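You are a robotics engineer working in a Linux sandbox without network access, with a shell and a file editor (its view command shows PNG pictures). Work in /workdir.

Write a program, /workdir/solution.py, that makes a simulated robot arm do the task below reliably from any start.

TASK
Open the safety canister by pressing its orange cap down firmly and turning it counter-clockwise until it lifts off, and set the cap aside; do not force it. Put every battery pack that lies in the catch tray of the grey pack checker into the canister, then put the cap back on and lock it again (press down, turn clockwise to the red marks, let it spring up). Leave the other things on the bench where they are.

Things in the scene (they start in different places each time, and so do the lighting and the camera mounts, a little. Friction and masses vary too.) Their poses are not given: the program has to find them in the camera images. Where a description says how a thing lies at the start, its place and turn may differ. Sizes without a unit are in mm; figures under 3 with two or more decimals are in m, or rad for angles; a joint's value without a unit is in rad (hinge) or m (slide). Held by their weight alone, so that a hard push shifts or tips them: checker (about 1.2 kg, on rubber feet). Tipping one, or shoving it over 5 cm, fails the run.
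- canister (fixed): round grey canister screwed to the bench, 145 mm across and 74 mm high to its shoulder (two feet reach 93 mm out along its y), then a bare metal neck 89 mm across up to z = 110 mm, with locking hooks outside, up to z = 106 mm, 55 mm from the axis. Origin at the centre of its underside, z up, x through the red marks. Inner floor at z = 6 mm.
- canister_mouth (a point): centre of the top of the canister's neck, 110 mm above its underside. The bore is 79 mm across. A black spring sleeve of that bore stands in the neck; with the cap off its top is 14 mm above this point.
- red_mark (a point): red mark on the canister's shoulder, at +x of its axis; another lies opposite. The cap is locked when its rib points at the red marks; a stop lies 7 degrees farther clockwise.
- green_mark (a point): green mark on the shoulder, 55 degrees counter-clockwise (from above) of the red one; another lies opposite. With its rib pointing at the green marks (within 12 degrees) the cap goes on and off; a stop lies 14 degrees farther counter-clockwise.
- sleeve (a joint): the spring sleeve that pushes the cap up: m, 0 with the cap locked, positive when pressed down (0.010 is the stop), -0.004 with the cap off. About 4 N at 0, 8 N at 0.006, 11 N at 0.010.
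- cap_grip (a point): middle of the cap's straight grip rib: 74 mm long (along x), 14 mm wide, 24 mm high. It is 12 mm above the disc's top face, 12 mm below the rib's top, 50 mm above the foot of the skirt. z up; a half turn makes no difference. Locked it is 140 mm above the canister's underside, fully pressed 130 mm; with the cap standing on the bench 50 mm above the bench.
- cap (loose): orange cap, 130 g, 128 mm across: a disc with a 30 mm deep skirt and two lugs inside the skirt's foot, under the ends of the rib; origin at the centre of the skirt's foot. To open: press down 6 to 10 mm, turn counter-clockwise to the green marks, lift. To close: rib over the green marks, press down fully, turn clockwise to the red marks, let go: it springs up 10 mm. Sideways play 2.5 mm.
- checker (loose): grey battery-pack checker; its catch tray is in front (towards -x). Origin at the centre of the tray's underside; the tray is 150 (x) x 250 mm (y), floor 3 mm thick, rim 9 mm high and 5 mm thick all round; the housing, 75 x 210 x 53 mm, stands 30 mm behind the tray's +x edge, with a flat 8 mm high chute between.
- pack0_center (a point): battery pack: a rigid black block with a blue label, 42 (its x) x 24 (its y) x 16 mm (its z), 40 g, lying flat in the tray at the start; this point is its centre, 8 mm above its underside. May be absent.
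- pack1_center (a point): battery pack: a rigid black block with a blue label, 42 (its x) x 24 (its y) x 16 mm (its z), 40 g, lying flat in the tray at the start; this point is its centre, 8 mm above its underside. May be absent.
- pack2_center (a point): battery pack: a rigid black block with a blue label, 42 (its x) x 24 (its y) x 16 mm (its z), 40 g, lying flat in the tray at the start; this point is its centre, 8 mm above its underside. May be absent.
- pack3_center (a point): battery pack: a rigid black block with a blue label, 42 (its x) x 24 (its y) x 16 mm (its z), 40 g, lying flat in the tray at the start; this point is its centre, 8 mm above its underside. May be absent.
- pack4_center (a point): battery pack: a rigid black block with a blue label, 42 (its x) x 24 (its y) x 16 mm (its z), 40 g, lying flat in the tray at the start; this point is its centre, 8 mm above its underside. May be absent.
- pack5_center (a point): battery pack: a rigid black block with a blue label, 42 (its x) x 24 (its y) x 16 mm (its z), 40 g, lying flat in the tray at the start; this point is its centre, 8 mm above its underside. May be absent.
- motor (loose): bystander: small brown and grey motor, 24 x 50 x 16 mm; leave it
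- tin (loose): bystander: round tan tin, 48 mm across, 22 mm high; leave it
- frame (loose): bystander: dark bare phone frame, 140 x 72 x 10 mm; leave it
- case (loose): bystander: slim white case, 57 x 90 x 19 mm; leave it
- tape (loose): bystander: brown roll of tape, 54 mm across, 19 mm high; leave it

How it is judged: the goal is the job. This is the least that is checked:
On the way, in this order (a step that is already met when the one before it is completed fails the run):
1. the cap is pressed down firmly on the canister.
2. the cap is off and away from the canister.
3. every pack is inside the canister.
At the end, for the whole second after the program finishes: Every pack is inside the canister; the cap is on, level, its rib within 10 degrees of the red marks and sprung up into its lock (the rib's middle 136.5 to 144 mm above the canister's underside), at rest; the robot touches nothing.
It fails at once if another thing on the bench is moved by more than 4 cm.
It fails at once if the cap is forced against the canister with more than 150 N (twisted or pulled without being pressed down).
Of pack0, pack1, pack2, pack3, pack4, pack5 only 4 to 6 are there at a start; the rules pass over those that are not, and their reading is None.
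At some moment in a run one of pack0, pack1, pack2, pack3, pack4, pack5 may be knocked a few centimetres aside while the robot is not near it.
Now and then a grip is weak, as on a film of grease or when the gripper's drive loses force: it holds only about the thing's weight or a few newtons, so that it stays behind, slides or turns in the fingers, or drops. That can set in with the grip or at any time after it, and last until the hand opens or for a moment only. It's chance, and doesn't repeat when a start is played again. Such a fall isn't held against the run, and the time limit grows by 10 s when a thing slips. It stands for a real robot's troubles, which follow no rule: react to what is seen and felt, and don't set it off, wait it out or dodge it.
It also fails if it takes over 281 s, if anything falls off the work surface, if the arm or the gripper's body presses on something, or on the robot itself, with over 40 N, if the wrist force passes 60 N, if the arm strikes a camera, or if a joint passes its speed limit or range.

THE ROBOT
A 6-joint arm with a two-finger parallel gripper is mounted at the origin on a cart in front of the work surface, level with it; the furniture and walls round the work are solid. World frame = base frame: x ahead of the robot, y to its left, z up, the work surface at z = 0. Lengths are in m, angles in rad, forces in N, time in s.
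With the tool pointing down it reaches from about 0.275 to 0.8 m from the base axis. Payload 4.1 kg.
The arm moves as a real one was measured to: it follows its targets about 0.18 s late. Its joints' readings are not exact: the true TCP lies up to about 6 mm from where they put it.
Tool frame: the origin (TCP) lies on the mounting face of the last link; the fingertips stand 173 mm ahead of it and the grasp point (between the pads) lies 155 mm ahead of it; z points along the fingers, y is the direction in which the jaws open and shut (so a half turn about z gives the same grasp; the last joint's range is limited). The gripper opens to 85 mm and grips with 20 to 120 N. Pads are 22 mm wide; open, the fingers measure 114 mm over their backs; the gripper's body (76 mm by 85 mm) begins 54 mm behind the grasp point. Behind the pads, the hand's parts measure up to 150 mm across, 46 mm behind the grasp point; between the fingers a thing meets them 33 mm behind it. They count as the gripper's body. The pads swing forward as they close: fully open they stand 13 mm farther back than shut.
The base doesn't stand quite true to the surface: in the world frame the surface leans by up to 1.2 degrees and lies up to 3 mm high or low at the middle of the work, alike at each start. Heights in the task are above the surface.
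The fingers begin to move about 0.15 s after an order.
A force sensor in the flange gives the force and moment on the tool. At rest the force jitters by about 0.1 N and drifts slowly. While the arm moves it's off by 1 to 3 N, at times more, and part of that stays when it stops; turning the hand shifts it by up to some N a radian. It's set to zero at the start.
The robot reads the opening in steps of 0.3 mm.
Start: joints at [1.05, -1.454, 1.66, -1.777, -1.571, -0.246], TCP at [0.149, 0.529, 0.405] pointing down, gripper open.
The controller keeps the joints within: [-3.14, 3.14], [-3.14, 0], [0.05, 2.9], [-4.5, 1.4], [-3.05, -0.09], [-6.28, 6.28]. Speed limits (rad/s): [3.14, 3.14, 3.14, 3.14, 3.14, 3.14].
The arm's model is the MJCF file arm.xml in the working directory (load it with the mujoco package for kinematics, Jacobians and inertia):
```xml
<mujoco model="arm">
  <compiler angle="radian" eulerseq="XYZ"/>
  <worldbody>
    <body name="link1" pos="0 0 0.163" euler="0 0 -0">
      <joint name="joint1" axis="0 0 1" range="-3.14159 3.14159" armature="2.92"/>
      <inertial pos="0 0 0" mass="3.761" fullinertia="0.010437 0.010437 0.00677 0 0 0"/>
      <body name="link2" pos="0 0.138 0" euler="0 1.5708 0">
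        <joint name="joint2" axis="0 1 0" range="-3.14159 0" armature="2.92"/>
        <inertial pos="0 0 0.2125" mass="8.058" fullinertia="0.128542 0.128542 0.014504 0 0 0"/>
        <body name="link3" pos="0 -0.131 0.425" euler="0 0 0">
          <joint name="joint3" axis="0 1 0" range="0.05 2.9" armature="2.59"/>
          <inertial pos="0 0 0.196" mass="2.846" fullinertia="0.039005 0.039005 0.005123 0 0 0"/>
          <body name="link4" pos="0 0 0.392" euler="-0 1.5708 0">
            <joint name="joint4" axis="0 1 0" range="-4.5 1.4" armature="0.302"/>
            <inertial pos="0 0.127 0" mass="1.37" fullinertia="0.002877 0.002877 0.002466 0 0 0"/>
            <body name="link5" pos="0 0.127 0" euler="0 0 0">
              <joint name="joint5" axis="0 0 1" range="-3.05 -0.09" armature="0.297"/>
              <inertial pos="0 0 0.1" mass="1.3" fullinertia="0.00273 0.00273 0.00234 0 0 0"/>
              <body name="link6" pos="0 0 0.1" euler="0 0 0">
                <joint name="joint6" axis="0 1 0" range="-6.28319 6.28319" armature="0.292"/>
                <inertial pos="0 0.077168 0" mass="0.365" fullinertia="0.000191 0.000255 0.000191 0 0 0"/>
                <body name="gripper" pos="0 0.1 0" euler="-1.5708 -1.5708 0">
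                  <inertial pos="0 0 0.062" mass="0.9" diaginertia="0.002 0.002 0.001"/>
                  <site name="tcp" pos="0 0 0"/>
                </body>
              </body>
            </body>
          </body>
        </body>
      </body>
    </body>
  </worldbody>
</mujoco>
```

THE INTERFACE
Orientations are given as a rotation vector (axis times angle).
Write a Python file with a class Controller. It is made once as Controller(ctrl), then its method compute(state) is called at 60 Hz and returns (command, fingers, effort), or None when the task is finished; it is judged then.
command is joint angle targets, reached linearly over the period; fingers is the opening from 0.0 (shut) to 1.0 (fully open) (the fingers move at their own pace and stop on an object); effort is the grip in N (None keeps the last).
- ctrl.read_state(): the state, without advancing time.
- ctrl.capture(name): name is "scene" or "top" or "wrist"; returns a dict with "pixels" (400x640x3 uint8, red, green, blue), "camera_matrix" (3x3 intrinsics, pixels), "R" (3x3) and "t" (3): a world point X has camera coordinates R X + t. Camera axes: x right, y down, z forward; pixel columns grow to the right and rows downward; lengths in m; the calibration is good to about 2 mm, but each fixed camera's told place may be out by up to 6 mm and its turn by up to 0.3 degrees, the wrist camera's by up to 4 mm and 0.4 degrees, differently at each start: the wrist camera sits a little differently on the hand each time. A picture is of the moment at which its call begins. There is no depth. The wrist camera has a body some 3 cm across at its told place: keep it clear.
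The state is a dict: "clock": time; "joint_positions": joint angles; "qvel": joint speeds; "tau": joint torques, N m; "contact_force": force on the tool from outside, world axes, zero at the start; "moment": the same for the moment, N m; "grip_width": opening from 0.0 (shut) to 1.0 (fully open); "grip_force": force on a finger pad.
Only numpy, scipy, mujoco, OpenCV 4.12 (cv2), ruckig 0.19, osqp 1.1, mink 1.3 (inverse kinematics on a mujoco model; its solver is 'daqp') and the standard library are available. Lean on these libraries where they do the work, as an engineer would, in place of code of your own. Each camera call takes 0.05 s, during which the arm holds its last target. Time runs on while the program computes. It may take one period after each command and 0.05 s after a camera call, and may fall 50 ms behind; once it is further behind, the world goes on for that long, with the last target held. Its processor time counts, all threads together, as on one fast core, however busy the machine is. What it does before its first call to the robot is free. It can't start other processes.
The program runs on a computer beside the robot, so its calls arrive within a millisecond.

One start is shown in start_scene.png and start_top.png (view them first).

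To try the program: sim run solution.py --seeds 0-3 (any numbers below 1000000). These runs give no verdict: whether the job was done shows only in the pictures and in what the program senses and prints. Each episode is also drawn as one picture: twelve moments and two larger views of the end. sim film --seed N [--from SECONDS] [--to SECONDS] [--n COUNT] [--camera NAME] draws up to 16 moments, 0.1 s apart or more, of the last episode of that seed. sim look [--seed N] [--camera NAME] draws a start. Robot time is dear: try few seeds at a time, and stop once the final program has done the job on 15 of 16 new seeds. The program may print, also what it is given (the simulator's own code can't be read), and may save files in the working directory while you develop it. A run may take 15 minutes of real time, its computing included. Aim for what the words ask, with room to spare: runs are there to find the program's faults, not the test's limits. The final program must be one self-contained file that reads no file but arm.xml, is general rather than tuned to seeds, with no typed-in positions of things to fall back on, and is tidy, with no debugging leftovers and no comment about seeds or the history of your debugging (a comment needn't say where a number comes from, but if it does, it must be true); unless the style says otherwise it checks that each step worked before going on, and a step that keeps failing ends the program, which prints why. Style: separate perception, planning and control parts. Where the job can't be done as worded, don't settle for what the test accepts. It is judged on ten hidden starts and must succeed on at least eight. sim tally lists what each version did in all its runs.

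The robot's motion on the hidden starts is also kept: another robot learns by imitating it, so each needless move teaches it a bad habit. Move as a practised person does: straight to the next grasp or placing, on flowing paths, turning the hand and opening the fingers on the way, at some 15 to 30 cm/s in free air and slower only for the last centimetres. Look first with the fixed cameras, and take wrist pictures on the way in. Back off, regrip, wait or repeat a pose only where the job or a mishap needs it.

```bash
cd /workdir; ls -la; cat arm.xml | head -5; sim --help; nproc; which python python3; python3 -V
```

View /workdir/start_scene.png

View /workdir/start_top.png

```text
total 864
drwxr-xr-x  3 agent agent   4096 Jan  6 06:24 .
drwxr-xr-x 23 root  root    4096 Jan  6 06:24 ..
-rw-r--r--  1 agent agent   1903 Jan  1  1970 arm.xml
drwxr-xr-x  2 agent agent   4096 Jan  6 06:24 pics
-rw-r--r--  1 agent agent 473691 Jan  1  1970 start_scene.png
-rw-r--r--  1 agent agent 392294 Jan  1  1970 start_top.png
<mujoco model="arm">
  <compiler angle="radian" eulerseq="XYZ"/>
  <worldbody>
    <body name="link1" pos="0 0 0.163" euler="0 0 -0">
      <joint name="joint1" axis="0 0 1" range="-3.14159 3.14159" armature="2.92"/>
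usage: sim [-h] {run,look,film,tally} ...

positional arguments:
  {run,look,film,tally}

options:
  -h, --help            show this help message and exit
4
/bin/python
/bin/python3
Python 3.13.15
```

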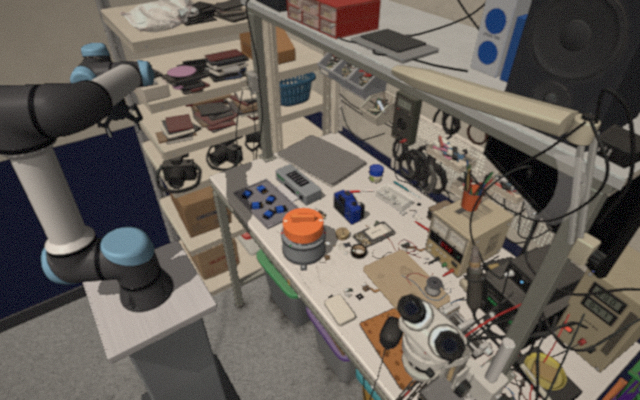

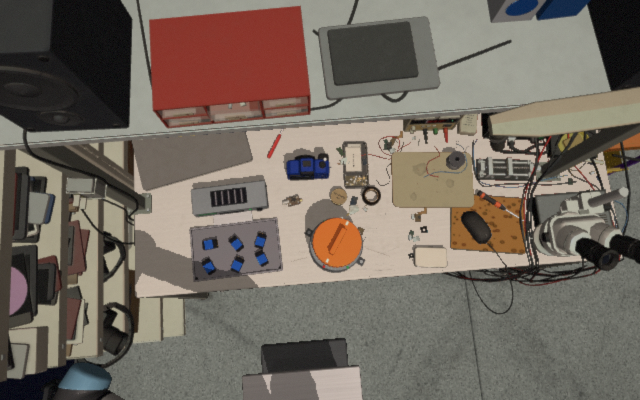

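```bash
cd /workdir; sim run --help; sim look --help; sim film --help; sim tally; ls pics; for s in 1 2 3; do sim look --seed $s --camera top; done; sim look --seed 1 --camera wrist; python -c "import matplotlib; print('mpl')"
```

```text
usage: sim run [-h] [--seeds SEEDS] [--film] program

positional arguments:
  program

options:
  -h, --help     show this help message and exit
  --seeds SEEDS
  --film
usage: sim look [-h] [--seed SEED] [--camera CAMERA]

options:
  -h, --help       show this help message and exit
  --seed SEED
  --camera CAMERA
usage: sim film [-h] [--seed SEED] [--from START] [--to STOP] [--n N]
                [--camera CAMERA]

options:
  -h, --help       show this help message and exit
  --seed SEED
  --from START
  --to STOP
  --n N
  --camera CAMERA
no runs yet
picture: /workdir/pics/look_1.png
picture: /workdir/pics/look_2.png
picture: /workdir/pics/look_3.png
picture: /workdir/pics/look_4.png
Traceback (most recent call last):
  File "<string>", line 1, in <module>
    import matplotlib; print('mpl')
    ^^^^^^^^^^^^^^^^^
ModuleNotFoundError: No module named 'matplotlib'
```

View /workdir/pics/look_1.png

View /workdir/pics/look_2.png

View /workdir/pics/look_3.png

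View /workdir/pics/look_4.png

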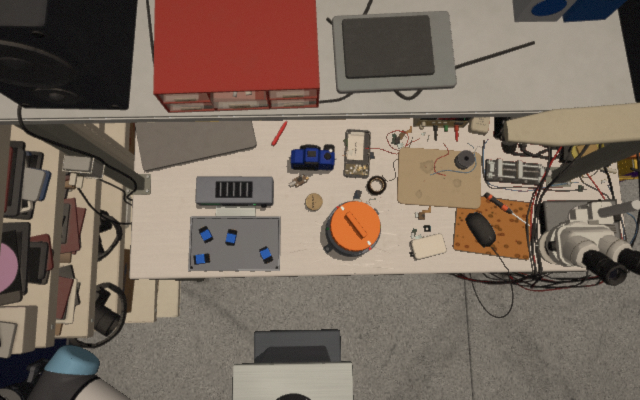

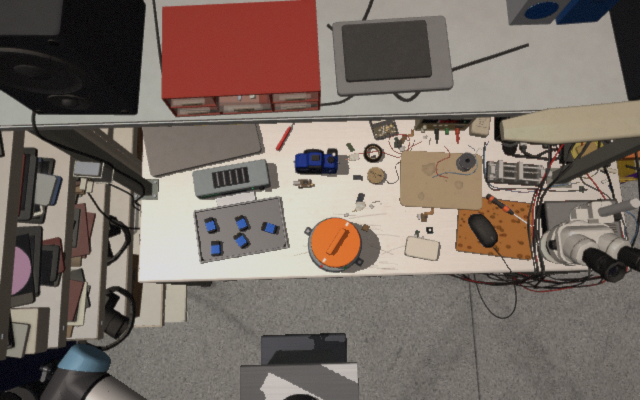

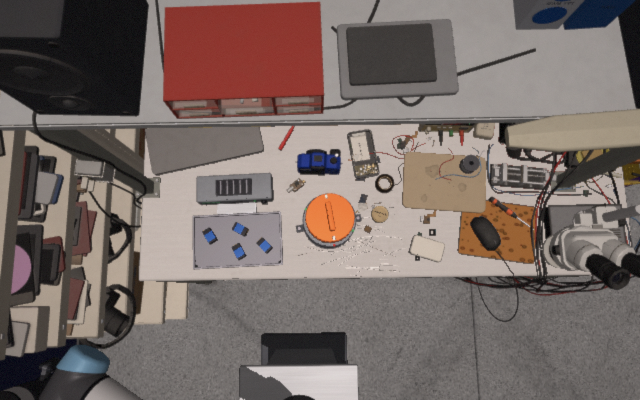

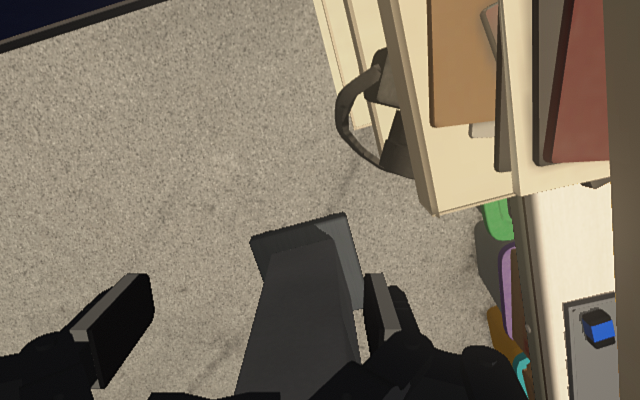

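```bash
cd /workdir; mkdir -p dev data; cat > dev/grab.py <<'E'
import pickle, time, os, numpy as np
class Controller:
    def __init__(s, ctrl):
        s.c=ctrl
    def compute(s, st):
        d={n:s.c.capture(n) for n in ("top","scene","wrist")}
        d['state']=st
        i=0
        while os.path.exists(f'/workdir/data/start_{i}.pkl'): i+=1
        pickle.dump(d,open(f'/workdir/data/start_{i}.pkl','wb'))
        print(i,st)
        for n in ("top","scene","wrist"):
            c=d[n]; print(n,c['camera_matrix'].round(1).tolist(),c['R'].round(3).tolist(),(-c['R'].T@c['t']).round(4))
        return None
E
time sim run dev/grab.py --seeds 0; ls data
```

```text
seed 0: ran (1.45 s)
  peaks (forces smoothed over 0.04 s; joint_speed as a share of its limit): {'wrist_N': 0.02, 'joint_speed': 0.0}
  printed:
    0 {'clock': 0.0, 'joint_positions': array([ 1.049904, -1.4535  ,  1.660008, -1.777296, -1.5708  , -0.246108]), 'qvel': array([ 0.00111636, -0.00055591, -0.00214088, -0.00073225, -0.00179989,
           -0.00022798]), 'tau': array([-3.40878548e-01, -2.70611652e+01, -2.27414546e+01, -2.58196105e+00,
           -1.92737597e-02,  1.68526544e-02]), 'contact_force': array([0., 0., 0.]), 'moment': array([-3.74850963e-05, -5.27427280e-04,  3.19046247e-04]), 'grip_force': 0.0, 'grip_width': 1.0005386416861828}
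    top [[501.8, 0.0, 308.5], [0.0, 501.8, 196.4], [0.0, 0.0, 1.0]] [[0.003, -1.0, 0.014], [-0.983, -0.005, -0.185], [0.185, -0.013, -0.983]] [ 0.3692 -0.0088  1.3997]
    scene [[413.6, 0.0, 325.7], [0.0, 413.6, 194.5], [0.0, 0.0, 1.0]] [[0.809, -0.587, -0.029], [-0.396, -0.508, -0.765], [0.435, 0.63, -0.643]] [-0.0274 -0.943   1.0154]
    wrist [[365.1, 0.0, 320.5], [0.0, 365.1, 199.8], [0.0, 0.0, 1.0]] [[0.962, -0.272, -0.0], [-0.258, -0.915, 0.311], [-0.085, -0.299, -0.95]] [0.1918 0.6    0.3741]
1 run
start_0.pkl

real	0m8.907s
user	0m0.045s
sys	0m0.004s
```

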